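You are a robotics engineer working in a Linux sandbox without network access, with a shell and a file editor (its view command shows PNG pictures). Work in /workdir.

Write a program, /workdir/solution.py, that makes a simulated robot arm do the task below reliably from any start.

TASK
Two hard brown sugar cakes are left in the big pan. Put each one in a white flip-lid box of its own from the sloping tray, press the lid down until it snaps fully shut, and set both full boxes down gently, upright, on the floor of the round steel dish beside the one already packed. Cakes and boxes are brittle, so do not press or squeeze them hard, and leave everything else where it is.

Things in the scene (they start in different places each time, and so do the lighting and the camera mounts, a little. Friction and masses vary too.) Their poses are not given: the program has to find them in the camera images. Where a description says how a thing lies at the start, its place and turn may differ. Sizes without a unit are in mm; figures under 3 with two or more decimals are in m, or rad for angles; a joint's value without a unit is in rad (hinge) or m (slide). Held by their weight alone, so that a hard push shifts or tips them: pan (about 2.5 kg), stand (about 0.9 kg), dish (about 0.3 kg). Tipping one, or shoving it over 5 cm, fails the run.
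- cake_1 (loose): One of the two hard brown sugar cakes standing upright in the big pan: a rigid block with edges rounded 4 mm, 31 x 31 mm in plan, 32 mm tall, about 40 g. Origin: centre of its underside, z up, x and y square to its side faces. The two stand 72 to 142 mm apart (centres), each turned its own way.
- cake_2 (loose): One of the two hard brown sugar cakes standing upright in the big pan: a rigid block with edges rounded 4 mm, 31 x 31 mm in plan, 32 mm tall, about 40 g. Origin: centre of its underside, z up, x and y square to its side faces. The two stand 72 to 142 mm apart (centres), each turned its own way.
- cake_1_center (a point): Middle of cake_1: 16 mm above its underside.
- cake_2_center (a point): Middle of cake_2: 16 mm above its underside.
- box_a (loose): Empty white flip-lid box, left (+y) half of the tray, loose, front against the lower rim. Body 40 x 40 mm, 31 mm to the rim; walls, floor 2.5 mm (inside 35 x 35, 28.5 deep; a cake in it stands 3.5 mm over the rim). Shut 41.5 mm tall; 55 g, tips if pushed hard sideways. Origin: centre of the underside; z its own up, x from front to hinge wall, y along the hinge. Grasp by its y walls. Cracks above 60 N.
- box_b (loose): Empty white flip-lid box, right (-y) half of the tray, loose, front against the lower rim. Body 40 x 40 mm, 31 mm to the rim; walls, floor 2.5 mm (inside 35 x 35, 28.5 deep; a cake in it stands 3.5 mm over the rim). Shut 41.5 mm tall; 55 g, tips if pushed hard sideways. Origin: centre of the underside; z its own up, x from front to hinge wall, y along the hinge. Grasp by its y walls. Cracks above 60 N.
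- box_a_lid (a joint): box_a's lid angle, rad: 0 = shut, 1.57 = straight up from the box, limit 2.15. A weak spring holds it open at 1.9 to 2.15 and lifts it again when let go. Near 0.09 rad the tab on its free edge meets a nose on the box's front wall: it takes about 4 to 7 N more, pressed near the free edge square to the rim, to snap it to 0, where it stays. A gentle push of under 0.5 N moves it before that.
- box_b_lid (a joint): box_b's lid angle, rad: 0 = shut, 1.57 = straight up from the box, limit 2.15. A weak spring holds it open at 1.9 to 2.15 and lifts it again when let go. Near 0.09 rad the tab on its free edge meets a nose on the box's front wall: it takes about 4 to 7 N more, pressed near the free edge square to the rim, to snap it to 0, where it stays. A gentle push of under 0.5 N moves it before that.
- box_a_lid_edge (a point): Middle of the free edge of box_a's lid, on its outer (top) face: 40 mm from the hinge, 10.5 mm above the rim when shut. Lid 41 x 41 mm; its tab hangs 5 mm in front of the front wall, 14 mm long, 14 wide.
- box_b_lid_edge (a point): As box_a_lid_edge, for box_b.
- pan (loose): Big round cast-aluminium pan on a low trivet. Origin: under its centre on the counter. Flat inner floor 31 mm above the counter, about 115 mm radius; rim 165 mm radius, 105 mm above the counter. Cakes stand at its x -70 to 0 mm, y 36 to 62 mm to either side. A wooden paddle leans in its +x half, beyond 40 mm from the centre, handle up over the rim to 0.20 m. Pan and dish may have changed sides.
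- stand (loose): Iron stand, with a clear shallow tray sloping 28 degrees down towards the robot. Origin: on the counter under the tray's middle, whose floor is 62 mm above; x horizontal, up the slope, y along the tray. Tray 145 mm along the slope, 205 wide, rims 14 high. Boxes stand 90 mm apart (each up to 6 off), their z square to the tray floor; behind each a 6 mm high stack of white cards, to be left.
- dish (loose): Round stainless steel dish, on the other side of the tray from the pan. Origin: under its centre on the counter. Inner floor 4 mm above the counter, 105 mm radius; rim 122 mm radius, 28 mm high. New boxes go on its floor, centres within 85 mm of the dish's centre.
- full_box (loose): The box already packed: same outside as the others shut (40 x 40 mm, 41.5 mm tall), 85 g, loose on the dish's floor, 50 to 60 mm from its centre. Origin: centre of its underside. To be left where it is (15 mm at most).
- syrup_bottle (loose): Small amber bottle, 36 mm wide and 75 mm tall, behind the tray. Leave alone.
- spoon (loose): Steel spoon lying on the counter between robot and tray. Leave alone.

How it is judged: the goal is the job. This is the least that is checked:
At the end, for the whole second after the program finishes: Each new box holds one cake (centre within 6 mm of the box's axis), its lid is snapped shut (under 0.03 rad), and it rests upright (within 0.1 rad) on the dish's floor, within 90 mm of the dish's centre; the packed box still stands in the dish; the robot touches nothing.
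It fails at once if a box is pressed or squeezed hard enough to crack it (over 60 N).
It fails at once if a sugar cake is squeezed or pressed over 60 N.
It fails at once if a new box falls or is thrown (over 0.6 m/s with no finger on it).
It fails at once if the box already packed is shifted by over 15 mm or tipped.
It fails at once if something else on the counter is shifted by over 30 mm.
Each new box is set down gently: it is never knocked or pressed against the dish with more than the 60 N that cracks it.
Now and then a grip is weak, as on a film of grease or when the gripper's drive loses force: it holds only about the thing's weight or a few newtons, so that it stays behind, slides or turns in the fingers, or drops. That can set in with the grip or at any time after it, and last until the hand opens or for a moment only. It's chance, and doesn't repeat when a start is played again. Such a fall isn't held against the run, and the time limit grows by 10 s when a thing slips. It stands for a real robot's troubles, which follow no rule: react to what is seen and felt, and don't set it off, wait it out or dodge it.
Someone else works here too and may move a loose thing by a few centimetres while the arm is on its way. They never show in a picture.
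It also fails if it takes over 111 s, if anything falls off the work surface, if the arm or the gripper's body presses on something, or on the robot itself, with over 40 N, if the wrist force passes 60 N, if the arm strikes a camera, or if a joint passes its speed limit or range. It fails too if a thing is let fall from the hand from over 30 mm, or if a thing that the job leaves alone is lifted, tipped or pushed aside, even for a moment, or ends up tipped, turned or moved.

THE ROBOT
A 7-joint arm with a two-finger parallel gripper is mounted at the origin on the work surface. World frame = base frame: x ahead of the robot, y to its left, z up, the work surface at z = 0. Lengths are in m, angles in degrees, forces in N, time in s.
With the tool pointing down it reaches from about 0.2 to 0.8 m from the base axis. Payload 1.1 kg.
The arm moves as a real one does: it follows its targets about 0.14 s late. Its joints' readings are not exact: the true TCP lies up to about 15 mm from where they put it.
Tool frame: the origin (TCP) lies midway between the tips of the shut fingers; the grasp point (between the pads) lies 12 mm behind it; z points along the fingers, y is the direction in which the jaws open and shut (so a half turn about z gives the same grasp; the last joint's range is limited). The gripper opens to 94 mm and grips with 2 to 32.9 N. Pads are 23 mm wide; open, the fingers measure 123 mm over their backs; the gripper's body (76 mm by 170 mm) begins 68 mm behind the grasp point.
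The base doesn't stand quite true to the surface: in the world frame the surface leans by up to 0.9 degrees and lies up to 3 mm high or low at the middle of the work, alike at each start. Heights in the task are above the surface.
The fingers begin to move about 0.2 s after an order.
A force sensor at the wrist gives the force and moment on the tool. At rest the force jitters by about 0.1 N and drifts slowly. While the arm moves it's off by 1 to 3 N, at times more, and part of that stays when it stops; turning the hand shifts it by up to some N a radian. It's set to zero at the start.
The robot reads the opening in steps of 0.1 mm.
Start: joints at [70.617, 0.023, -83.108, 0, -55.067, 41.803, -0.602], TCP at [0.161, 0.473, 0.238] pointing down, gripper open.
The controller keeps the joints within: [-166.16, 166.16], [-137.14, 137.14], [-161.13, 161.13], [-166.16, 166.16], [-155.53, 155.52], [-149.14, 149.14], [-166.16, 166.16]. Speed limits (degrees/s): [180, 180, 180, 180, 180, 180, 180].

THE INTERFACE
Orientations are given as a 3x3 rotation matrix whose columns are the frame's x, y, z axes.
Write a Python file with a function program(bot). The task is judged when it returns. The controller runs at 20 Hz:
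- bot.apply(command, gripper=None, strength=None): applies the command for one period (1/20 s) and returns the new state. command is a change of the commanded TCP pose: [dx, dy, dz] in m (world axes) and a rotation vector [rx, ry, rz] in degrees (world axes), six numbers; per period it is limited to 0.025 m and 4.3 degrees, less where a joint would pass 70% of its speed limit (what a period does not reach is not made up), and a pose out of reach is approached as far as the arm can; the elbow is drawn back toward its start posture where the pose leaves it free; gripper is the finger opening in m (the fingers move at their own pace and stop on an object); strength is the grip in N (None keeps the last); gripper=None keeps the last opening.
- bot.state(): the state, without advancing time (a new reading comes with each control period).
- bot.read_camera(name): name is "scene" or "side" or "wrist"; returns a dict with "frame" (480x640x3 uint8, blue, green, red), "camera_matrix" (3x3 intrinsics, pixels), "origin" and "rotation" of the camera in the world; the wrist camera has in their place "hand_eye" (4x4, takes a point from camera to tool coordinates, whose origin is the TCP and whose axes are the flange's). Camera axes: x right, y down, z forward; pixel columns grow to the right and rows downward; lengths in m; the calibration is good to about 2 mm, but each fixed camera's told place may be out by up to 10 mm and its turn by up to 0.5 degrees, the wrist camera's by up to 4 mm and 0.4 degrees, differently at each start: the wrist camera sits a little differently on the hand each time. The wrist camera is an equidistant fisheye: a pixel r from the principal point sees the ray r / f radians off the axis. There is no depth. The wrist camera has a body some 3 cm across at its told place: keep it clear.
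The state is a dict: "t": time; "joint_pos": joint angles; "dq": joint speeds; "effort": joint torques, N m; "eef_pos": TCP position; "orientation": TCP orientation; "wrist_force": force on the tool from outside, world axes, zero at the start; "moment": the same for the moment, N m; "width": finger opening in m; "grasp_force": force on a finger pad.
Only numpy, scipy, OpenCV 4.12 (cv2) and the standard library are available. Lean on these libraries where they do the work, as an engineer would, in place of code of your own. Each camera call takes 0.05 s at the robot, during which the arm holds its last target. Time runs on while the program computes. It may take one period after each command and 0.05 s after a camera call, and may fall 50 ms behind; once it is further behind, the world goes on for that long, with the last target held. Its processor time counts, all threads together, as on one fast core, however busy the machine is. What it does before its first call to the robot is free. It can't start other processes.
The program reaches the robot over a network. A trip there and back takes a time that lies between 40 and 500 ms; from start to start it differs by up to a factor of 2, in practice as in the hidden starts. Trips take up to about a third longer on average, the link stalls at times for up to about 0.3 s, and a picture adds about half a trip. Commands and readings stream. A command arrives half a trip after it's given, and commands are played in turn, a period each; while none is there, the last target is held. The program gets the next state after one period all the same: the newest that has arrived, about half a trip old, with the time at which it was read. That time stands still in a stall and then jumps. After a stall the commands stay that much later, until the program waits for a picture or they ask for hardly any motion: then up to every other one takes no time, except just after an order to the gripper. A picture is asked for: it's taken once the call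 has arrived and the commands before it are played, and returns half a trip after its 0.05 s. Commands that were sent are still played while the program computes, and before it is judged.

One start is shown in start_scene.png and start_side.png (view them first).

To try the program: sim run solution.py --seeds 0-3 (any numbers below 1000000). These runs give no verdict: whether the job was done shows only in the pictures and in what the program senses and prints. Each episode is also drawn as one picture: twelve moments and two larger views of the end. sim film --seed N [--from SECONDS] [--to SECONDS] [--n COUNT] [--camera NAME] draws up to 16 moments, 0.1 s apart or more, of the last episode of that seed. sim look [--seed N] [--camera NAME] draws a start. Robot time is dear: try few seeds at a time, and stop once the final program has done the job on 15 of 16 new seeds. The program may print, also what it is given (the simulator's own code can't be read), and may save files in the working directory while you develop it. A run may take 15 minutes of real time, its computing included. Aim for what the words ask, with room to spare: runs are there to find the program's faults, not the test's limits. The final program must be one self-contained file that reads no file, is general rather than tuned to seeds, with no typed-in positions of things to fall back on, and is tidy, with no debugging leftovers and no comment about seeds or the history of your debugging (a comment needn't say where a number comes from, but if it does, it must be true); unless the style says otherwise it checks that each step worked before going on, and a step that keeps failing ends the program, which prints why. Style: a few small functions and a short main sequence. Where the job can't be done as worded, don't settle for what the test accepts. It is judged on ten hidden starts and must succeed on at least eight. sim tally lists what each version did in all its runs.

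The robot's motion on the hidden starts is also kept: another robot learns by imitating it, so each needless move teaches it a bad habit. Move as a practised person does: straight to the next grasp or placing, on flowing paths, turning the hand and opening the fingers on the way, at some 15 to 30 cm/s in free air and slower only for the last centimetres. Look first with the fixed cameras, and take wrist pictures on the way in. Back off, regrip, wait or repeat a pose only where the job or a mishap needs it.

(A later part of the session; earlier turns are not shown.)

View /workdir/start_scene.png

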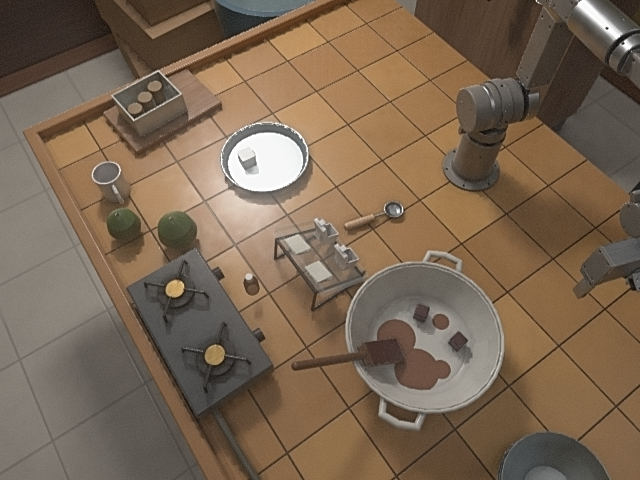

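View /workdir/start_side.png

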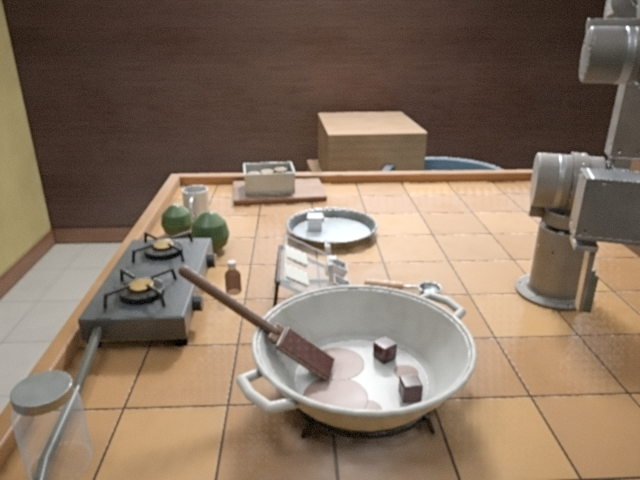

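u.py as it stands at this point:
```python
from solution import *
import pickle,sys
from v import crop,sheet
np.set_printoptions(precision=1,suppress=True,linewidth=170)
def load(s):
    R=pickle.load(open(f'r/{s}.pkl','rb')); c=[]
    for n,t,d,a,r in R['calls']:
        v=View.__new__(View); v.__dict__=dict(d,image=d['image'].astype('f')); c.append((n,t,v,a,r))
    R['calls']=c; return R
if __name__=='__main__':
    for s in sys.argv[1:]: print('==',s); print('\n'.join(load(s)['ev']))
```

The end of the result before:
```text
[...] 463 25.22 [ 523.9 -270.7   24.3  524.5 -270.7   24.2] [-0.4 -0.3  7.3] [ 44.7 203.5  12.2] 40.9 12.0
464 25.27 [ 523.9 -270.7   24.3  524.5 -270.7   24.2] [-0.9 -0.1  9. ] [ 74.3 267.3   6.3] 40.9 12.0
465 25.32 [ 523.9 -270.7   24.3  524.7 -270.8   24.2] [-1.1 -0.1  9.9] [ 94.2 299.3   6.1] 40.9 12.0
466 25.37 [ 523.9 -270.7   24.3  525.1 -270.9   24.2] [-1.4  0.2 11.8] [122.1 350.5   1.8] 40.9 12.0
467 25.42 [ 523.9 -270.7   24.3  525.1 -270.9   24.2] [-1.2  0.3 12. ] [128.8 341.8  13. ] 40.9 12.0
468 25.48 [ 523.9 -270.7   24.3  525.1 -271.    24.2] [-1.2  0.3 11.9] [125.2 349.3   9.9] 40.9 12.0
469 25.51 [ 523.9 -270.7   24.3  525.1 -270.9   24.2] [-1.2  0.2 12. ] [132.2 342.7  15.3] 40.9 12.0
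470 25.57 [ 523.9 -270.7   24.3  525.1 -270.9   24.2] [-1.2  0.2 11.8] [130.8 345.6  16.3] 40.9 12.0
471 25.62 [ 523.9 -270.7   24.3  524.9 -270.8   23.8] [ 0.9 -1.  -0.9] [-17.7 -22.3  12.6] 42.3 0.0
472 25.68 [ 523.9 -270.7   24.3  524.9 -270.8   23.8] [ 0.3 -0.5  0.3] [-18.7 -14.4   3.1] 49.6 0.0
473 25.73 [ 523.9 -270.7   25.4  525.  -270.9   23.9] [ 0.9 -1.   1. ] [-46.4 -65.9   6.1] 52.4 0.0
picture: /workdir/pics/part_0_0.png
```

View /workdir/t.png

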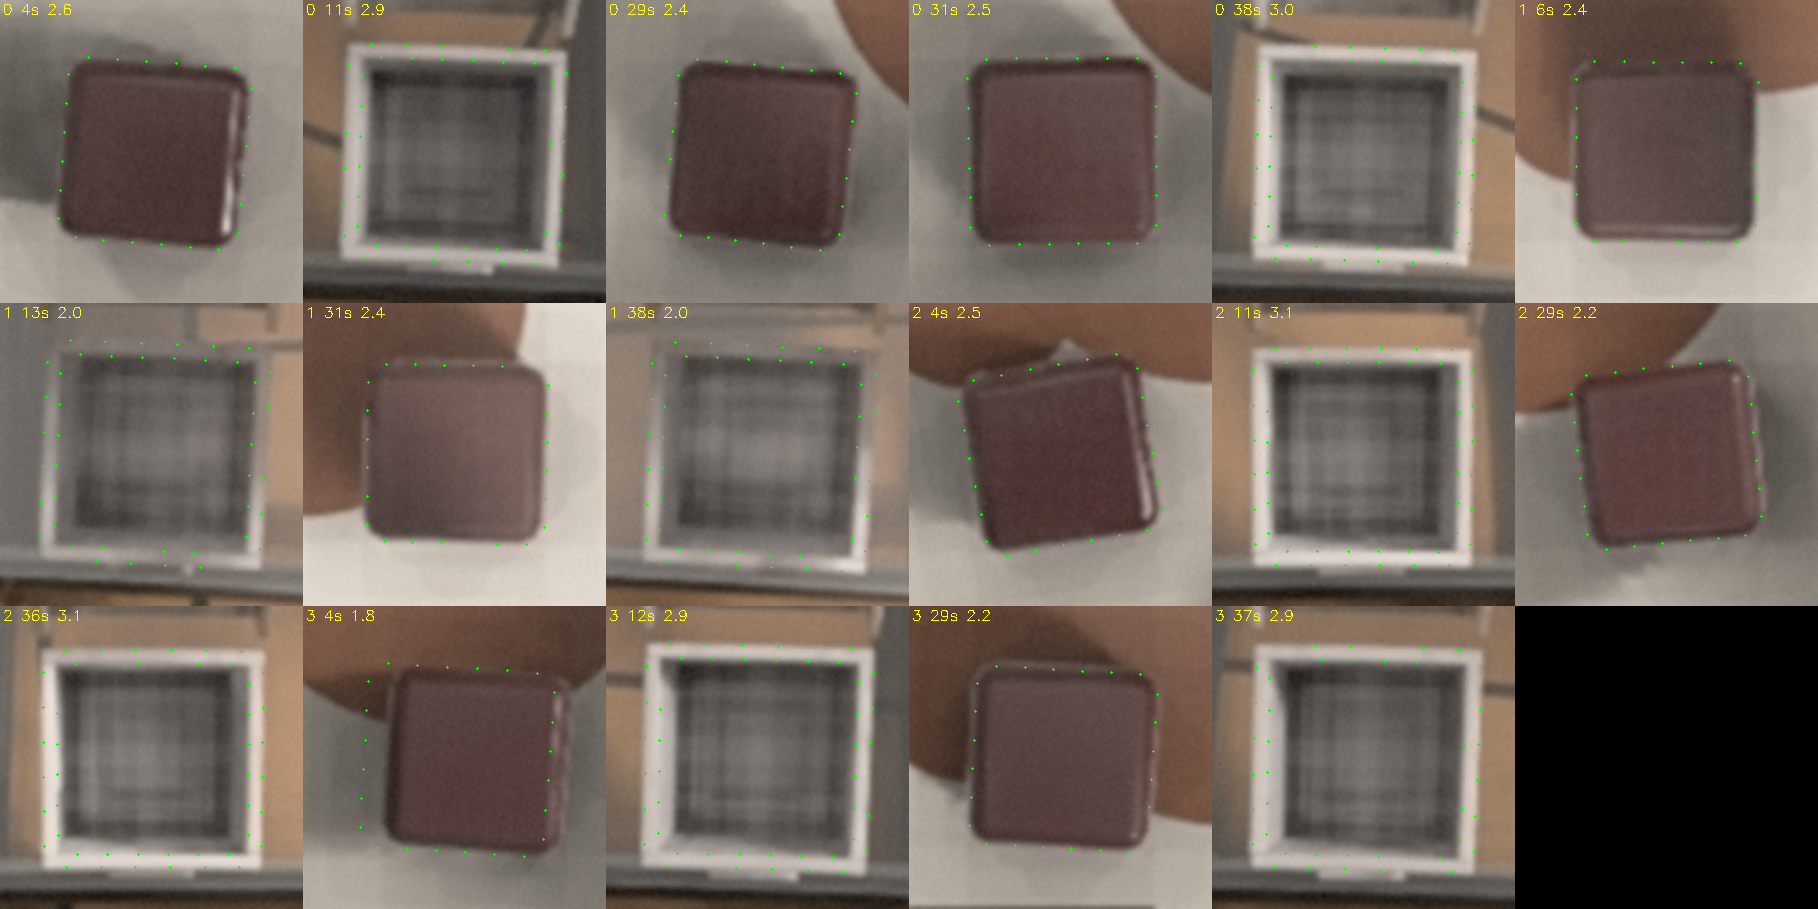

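```bash
cd /workdir; cat > kin.py <<'E'
from u import *
L=[x for s in range(4) for x in load(s)['log']][::12]
Q=np.radians([s['joint_pos'] for _,s in L]);P=np.array([s['eef_pos'] for _,s in L]);O=np.array([s['orientation'] for _,s in L])
q0,p0,R0=Q[0],P[0],O[0]
def fk(x,Q):
    x=x.reshape(7,6);R=np.tile(R0,(len(Q),1,1));p=np.tile(p0,(len(Q),1))
    for j in range(6,-1,-1):
        r=Rotation.from_rotvec(np.outer(Q[:,j]-q0[j],x[j,:3]/np.linalg.norm(x[j,:3])))
        p=r.apply(p-x[j,3:])+x[j,3:];R=r.as_matrix()@R
    return p,R
def res(x):
    p,R=fk(x,Q);return np.r_[(p-P).ravel(),.2*(R-O).ravel(),1e-4*x,np.linalg.norm(x.reshape(7,6)[:,:3],axis=1)-1]
best=None;rng=np.random.default_rng(0)
for i in range(8):
    x=rng.normal(size=(7,6))*.3;x[0]=0,0,1,0,0,0
    r=optimize.least_squares(res,x.ravel(),max_nfev=80)
    if best is None or r.cost<best.cost:best=r
np.set_printoptions(precision=3);print(best.cost,best.x.reshape(7,6));np.set_printoptions(precision=2)
R=load(2)
for i in range(684,718): print(i,R['log'][i][1]['joint_pos'],R['log'][i][1]['effort'][:3])
for s,a in((0,225),(0,733),(1,266),(1,752),(2,226),(3,235),(3,713)):
    R=load(s);t=R['log'][a][1]['t'];B=[r[1] for n,tt,v,_,r in R['calls'] if n=='fit_open_box' and tt<t][-1]
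    np.set_printoptions(precision=1);print(s,R['log'][a+20][1]['joint_pos']-R['log'][a][1]['joint_pos']);print(carry(np.linalg.inv(B),[x['eef_pos'] for _,x in R['log'][a-4:a+22]]).T*1e3)
E
python3 kin.py
```

```text
4.540989442234499e-08 [[-0.    -0.     1.    -0.     0.    -0.   ]
 [-0.943  0.332  0.    -0.    -0.     0.253]
 [ 0.943 -0.332 -0.     0.     0.     0.578]
 [ 0.33   0.937  0.118 -0.033 -0.06   0.57 ]
 [ 0.943 -0.332 -0.     0.139  0.395  0.627]
 [-0.943  0.332  0.     0.166  0.472  0.536]
 [-0.001 -0.002 -1.     0.161  0.473 -0.001]]
684 [   6.4   -59.92 -144.39   -6.3   -66.      1.88   13.35] [-5.86 13.45 10.44]
685 [   6.4   -59.88 -144.39   -6.3   -66.      1.87   13.35] [-8.63 15.54 11.9 ]
686 [   6.38  -59.79 -144.39   -6.26  -66.      1.85   13.35] [-11.93  18.98  15.78]
687 [   6.16  -59.41 -144.38   -6.12  -66.      1.86   13.06] [-14.09  23.5   25.58]
688 [   5.72  -58.72 -144.16   -5.87  -65.79    1.86   12.54] [-15.14  24.57  29.09]
689 [   5.04  -57.66 -143.55   -5.53  -65.15    1.95   11.82] [-15.18  24.23  27.66]
690 [   4.18  -56.27 -142.65   -5.11  -64.29    2.19   10.92] [-13.82  20.64  25.84]
691 [   3.25  -54.7  -141.61   -4.66  -63.37    2.48    9.98] [-12.35  16.33  24.54]
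692 [   2.32  -53.07 -140.52   -4.22  -62.45    2.8     9.03] [-11.81  14.9   24.49]
693 [   1.42  -51.43 -139.41   -3.78  -61.55    3.14    8.12] [-10.33  10.91  23.3 ]
694 [   0.63  -49.91 -138.37   -3.4   -60.71    3.44    7.32] [-8.92  7.99 21.48]
695 [  -0.01  -48.56 -137.51   -3.1   -59.94    3.64    6.68] [-8.2   7.47 20.16]
696 [  -0.43  -47.58 -136.99   -2.91  -59.35    3.73    6.27] [-7.82  7.6  19.65]
697 [  -0.84  -46.4  -136.56   -2.72  -58.56    3.74    5.88] [-7.58  6.26 19.9 ]
698 [  -1.06  -45.58 -136.44   -2.63  -57.98    3.74    5.67] [-7.74  5.38 21.48]
699 [  -1.18  -45.03 -136.42   -2.58  -57.54    3.74    5.55] [-8.03  6.34 22.27]
700 [  -1.27  -44.41 -136.42   -2.55  -57.      3.6     5.46] [-8.41  8.05 21.27]
701 [  -1.32  -43.95 -136.42   -2.54  -56.53    3.4     5.42] [-8.6   8.87 20.18]
702 [  -1.34  -43.58 -136.42   -2.53  -56.18    3.26    5.39] [-8.66  7.34 19.31]
703 [  -1.37  -43.17 -136.42   -2.52  -55.8     3.11    5.37] [-8.59  5.07 18.77]
704 [  -1.39  -42.96 -136.42   -2.52  -55.62    3.03    5.36] [-8.62  5.37 18.52]
705 [  -1.4   -42.87 -136.42   -2.52  -55.53    3.      5.35] [-8.61  6.66 18.39]
706 [  -1.41  -42.84 -136.42   -2.52  -55.48    2.98    5.35] [-8.68  7.75 18.2 ]
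707 [  -1.41  -42.84 -136.42   -2.52  -55.44    2.96    5.35] [-8.67  8.06 18.02]
708 [  -1.41  -42.84 -136.42   -2.52  -55.42    2.96    5.34] [-8.73  9.68 17.69]
709 [  -1.41  -42.84 -136.42   -2.52  -55.42    2.96    5.34] [-8.73  9.68 17.69]
710 [  -1.41  -42.84 -136.42   -2.52  -55.42    2.96    5.34] [-8.73  9.68 17.69]
711 [  -1.41  -42.84 -136.42   -2.52  -55.42    2.96    5.34] [-8.73  9.68 17.69]
712 [  -1.45  -42.25 -136.42   -2.52  -54.9     2.74    5.33] [-8.66  6.29 13.11]
713 [  -1.46  -42.13 -136.42   -2.52  -54.83    2.71    5.33] [-8.65  6.5  12.29]
714 [  -1.46  -42.08 -136.42   -2.52  -54.8     2.7     5.33] [-8.67  7.29 11.56]
715 [  -1.47  -42.04 -136.42   -2.52  -54.76    2.68    5.33] [-8.83 10.55 10.16]
716 [  -1.47  -41.94 -136.41   -2.52  -54.65    2.63    5.33] [-8.86 12.16  8.31]
717 [  -1.48  -41.79 -136.4    -2.52  -54.46    2.53    5.33] [-8.71 11.03  7.01]
0 [ 1.2  3.6  0.   0.5  2.4 -1.5 -0.3]
[[-0.5 -0.2  0.1  0.1  0.2  0.4  0.7  0.7  0.8  1.   1.2  1.2  1.2  1.1  1.   1.   0.9  1.   1.3  1.7  2.   2.2  2.2  2.2  2.3  2.3]
 [ 0.8  0.7  0.6  0.7  0.7  0.7  0.6  0.5  0.5  0.4  0.1 -0.1 -0.3 -0.4 -0.6 -0.7 -1.  -1.  -0.9 -0.7 -0.7 -0.6 -0.6 -0.4 -0.3 -0.3]
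 [64.6 62.3 59.7 58.3 57.7 57.5 57.4 57.4 57.4 57.4 56.8 55.4 54.1 52.4 50.2 48.7 46.6 45.1 43.6 41.8 39.7 37.6 36.8 35.1 34.5 34.4]]
0 [ 0.9  3.9 -0.   0.1  2.8 -1.4 -0.1]
[[-0.8 -0.4 -0.3 -0.1  0.2  1.   1.4  1.6  1.6  1.8  2.1  2.3  2.5  2.6  2.7  2.8  2.9  3.1  3.3  3.5  3.6  3.8  3.7  3.5  2.6  2.2]
 [ 0.4  0.6  0.7  0.7  0.7  0.5  0.4  0.3  0.3  0.2  0.1  0.  -0.2 -0.3 -0.5 -0.6 -0.7 -0.8 -1.  -1.2 -1.3 -1.6 -1.6 -1.5 -0.7 -0.4]
 [59.9 58.  57.4 57.2 57.2 57.5 57.7 57.8 57.7 57.6 57.1 56.4 54.5 53.1 51.1 49.  47.5 46.1 44.  42.  40.8 38.5 36.9 36.1 34.7 34.2]]
1 [-0.4  4.  -0.2 -0.1  2.9 -1.4  0.1]
[[ 1.1  1.1  1.1  1.1  1.2  1.2  1.2  1.5  1.7  1.9  2.1  2.3  2.5  2.7  2.9  3.2  3.4  3.7  3.9  4.2  4.3  3.6  2.6  1.9  1.8  1.9]
 [ 1.5  1.2  0.9  0.8  0.7  0.6  0.5  0.5  0.5  0.6  0.6  0.7  0.8  0.8  0.6  0.5  0.6  0.7  0.7  0.7  0.8  0.7  0.6  0.5  0.5  0.5]
 [57.9 57.9 57.9 57.9 57.8 57.9 57.8 57.9 57.5 56.7 55.3 53.7 52.  50.2 48.8 46.8 45.2 43.5 41.8 40.1 38.3 36.5 35.2 34.4 34.3 34. ]]
1 [ 0.5  4.  -0.2 -0.   3.  -1.2  0. ]
[[-1.1 -0.9 -0.6 -0.3  0.4  0.8  1.   1.2  1.4  1.6  1.6  2.2  2.3  2.1  2.2  2.6  3.   3.4  3.5  3.7  3.9  3.8  3.   2.   1.3  1.3]
 [ 1.1  1.   0.9  0.7  0.6  0.5  0.4  0.4  0.4  0.3  0.3  0.1  0.1  0.1  0.1 -0.  -0.1 -0.2 -0.3 -0.4 -0.5 -0.6 -0.5 -0.4 -0.3 -0.4]
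 [57.7 57.3 57.2 57.3 57.6 57.7 57.8 57.8 57.7 57.1 57.1 53.9 52.3 51.1 50.2 49.2 47.9 46.3 44.6 42.9 41.1 39.1 37.1 35.5 34.5 34.1]]
2 [ 1.   4.1 -0.5 -0.   3.2 -1.6  0. ]
[[-1.8 -0.9 -0.4 -0.1  0.2  0.4  0.5  0.7  1.   1.4  1.8  2.2  2.6  3.   3.5  3.9  4.1  4.6  4.5  3.7  3.3  2.6  1.9  1.5  1.4  1.7]
 [ 0.2  0.3  0.5  0.7  0.7  0.7  0.8  0.7  0.6  0.5  0.3  0.2  0.1  0.  -0.2 -0.3 -0.4 -0.5 -0.6 -0.5 -0.5 -0.4 -0.3 -0.1 -0.1 -0.2]
 [61.  59.3 58.2 57.7 57.5 57.5 57.5 57.5 57.3 56.6 55.4 54.  52.4 51.1 49.2 47.6 46.  44.3 42.3 40.1 38.2 36.4 35.  34.2 34.  34. ]]
3 [ 0.8  3.9  0.   0.1  2.8 -1.4 -0.1]
[[-1.2 -1.  -0.8 -0.4  0.1  0.6  0.8  1.   1.1  1.4  1.7  1.8  1.7  1.8  1.9  2.   2.1  2.3  2.4  2.4  2.5  2.5  2.5  2.5  2.7  2.9]
 [ 0.3  0.5  0.6  0.7  0.6  0.5  0.5  0.5  0.4  0.3  0.2  0.  -0.  -0.1 -0.2 -0.4 -0.5 -0.7 -0.8 -0.9 -1.1 -1.2 -1.1 -0.8 -0.6 -0.6]
 [60.5 58.9 58.2 57.6 57.5 57.6 57.7 57.7 57.7 57.2 56.4 54.7 53.3 51.3 49.9 47.8 46.1 44.3 42.5 41.3 39.4 37.7 36.1 35.3 34.8 34.8]]
3 [ 0.1  4.   0.  -0.   2.9 -1.4  0. ]
[[-1.3 -0.9 -0.7 -0.2  0.1  0.8  1.1  1.2  1.3  1.6  2.   2.2  2.4  2.5  2.7  2.8  3.   3.3  3.4  3.7  3.8  3.9  3.9  3.8  3.9  3.6]
 [-0.6 -0.3 -0.   0.2  0.2  0.4  0.4  0.5  0.5  0.5  0.5  0.4  0.5  0.4  0.4  0.4  0.4  0.4  0.4  0.4  0.4  0.4  0.3  0.3  0.3  0.3]
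 [60.8 58.7 57.7 57.4 57.4 57.6 57.6 57.7 57.7 57.5 56.6 55.7 53.6 51.9 50.1 48.9 46.8 44.7 43.  41.2 39.4 38.  36.3 35.5 35.1 34.7]]
```

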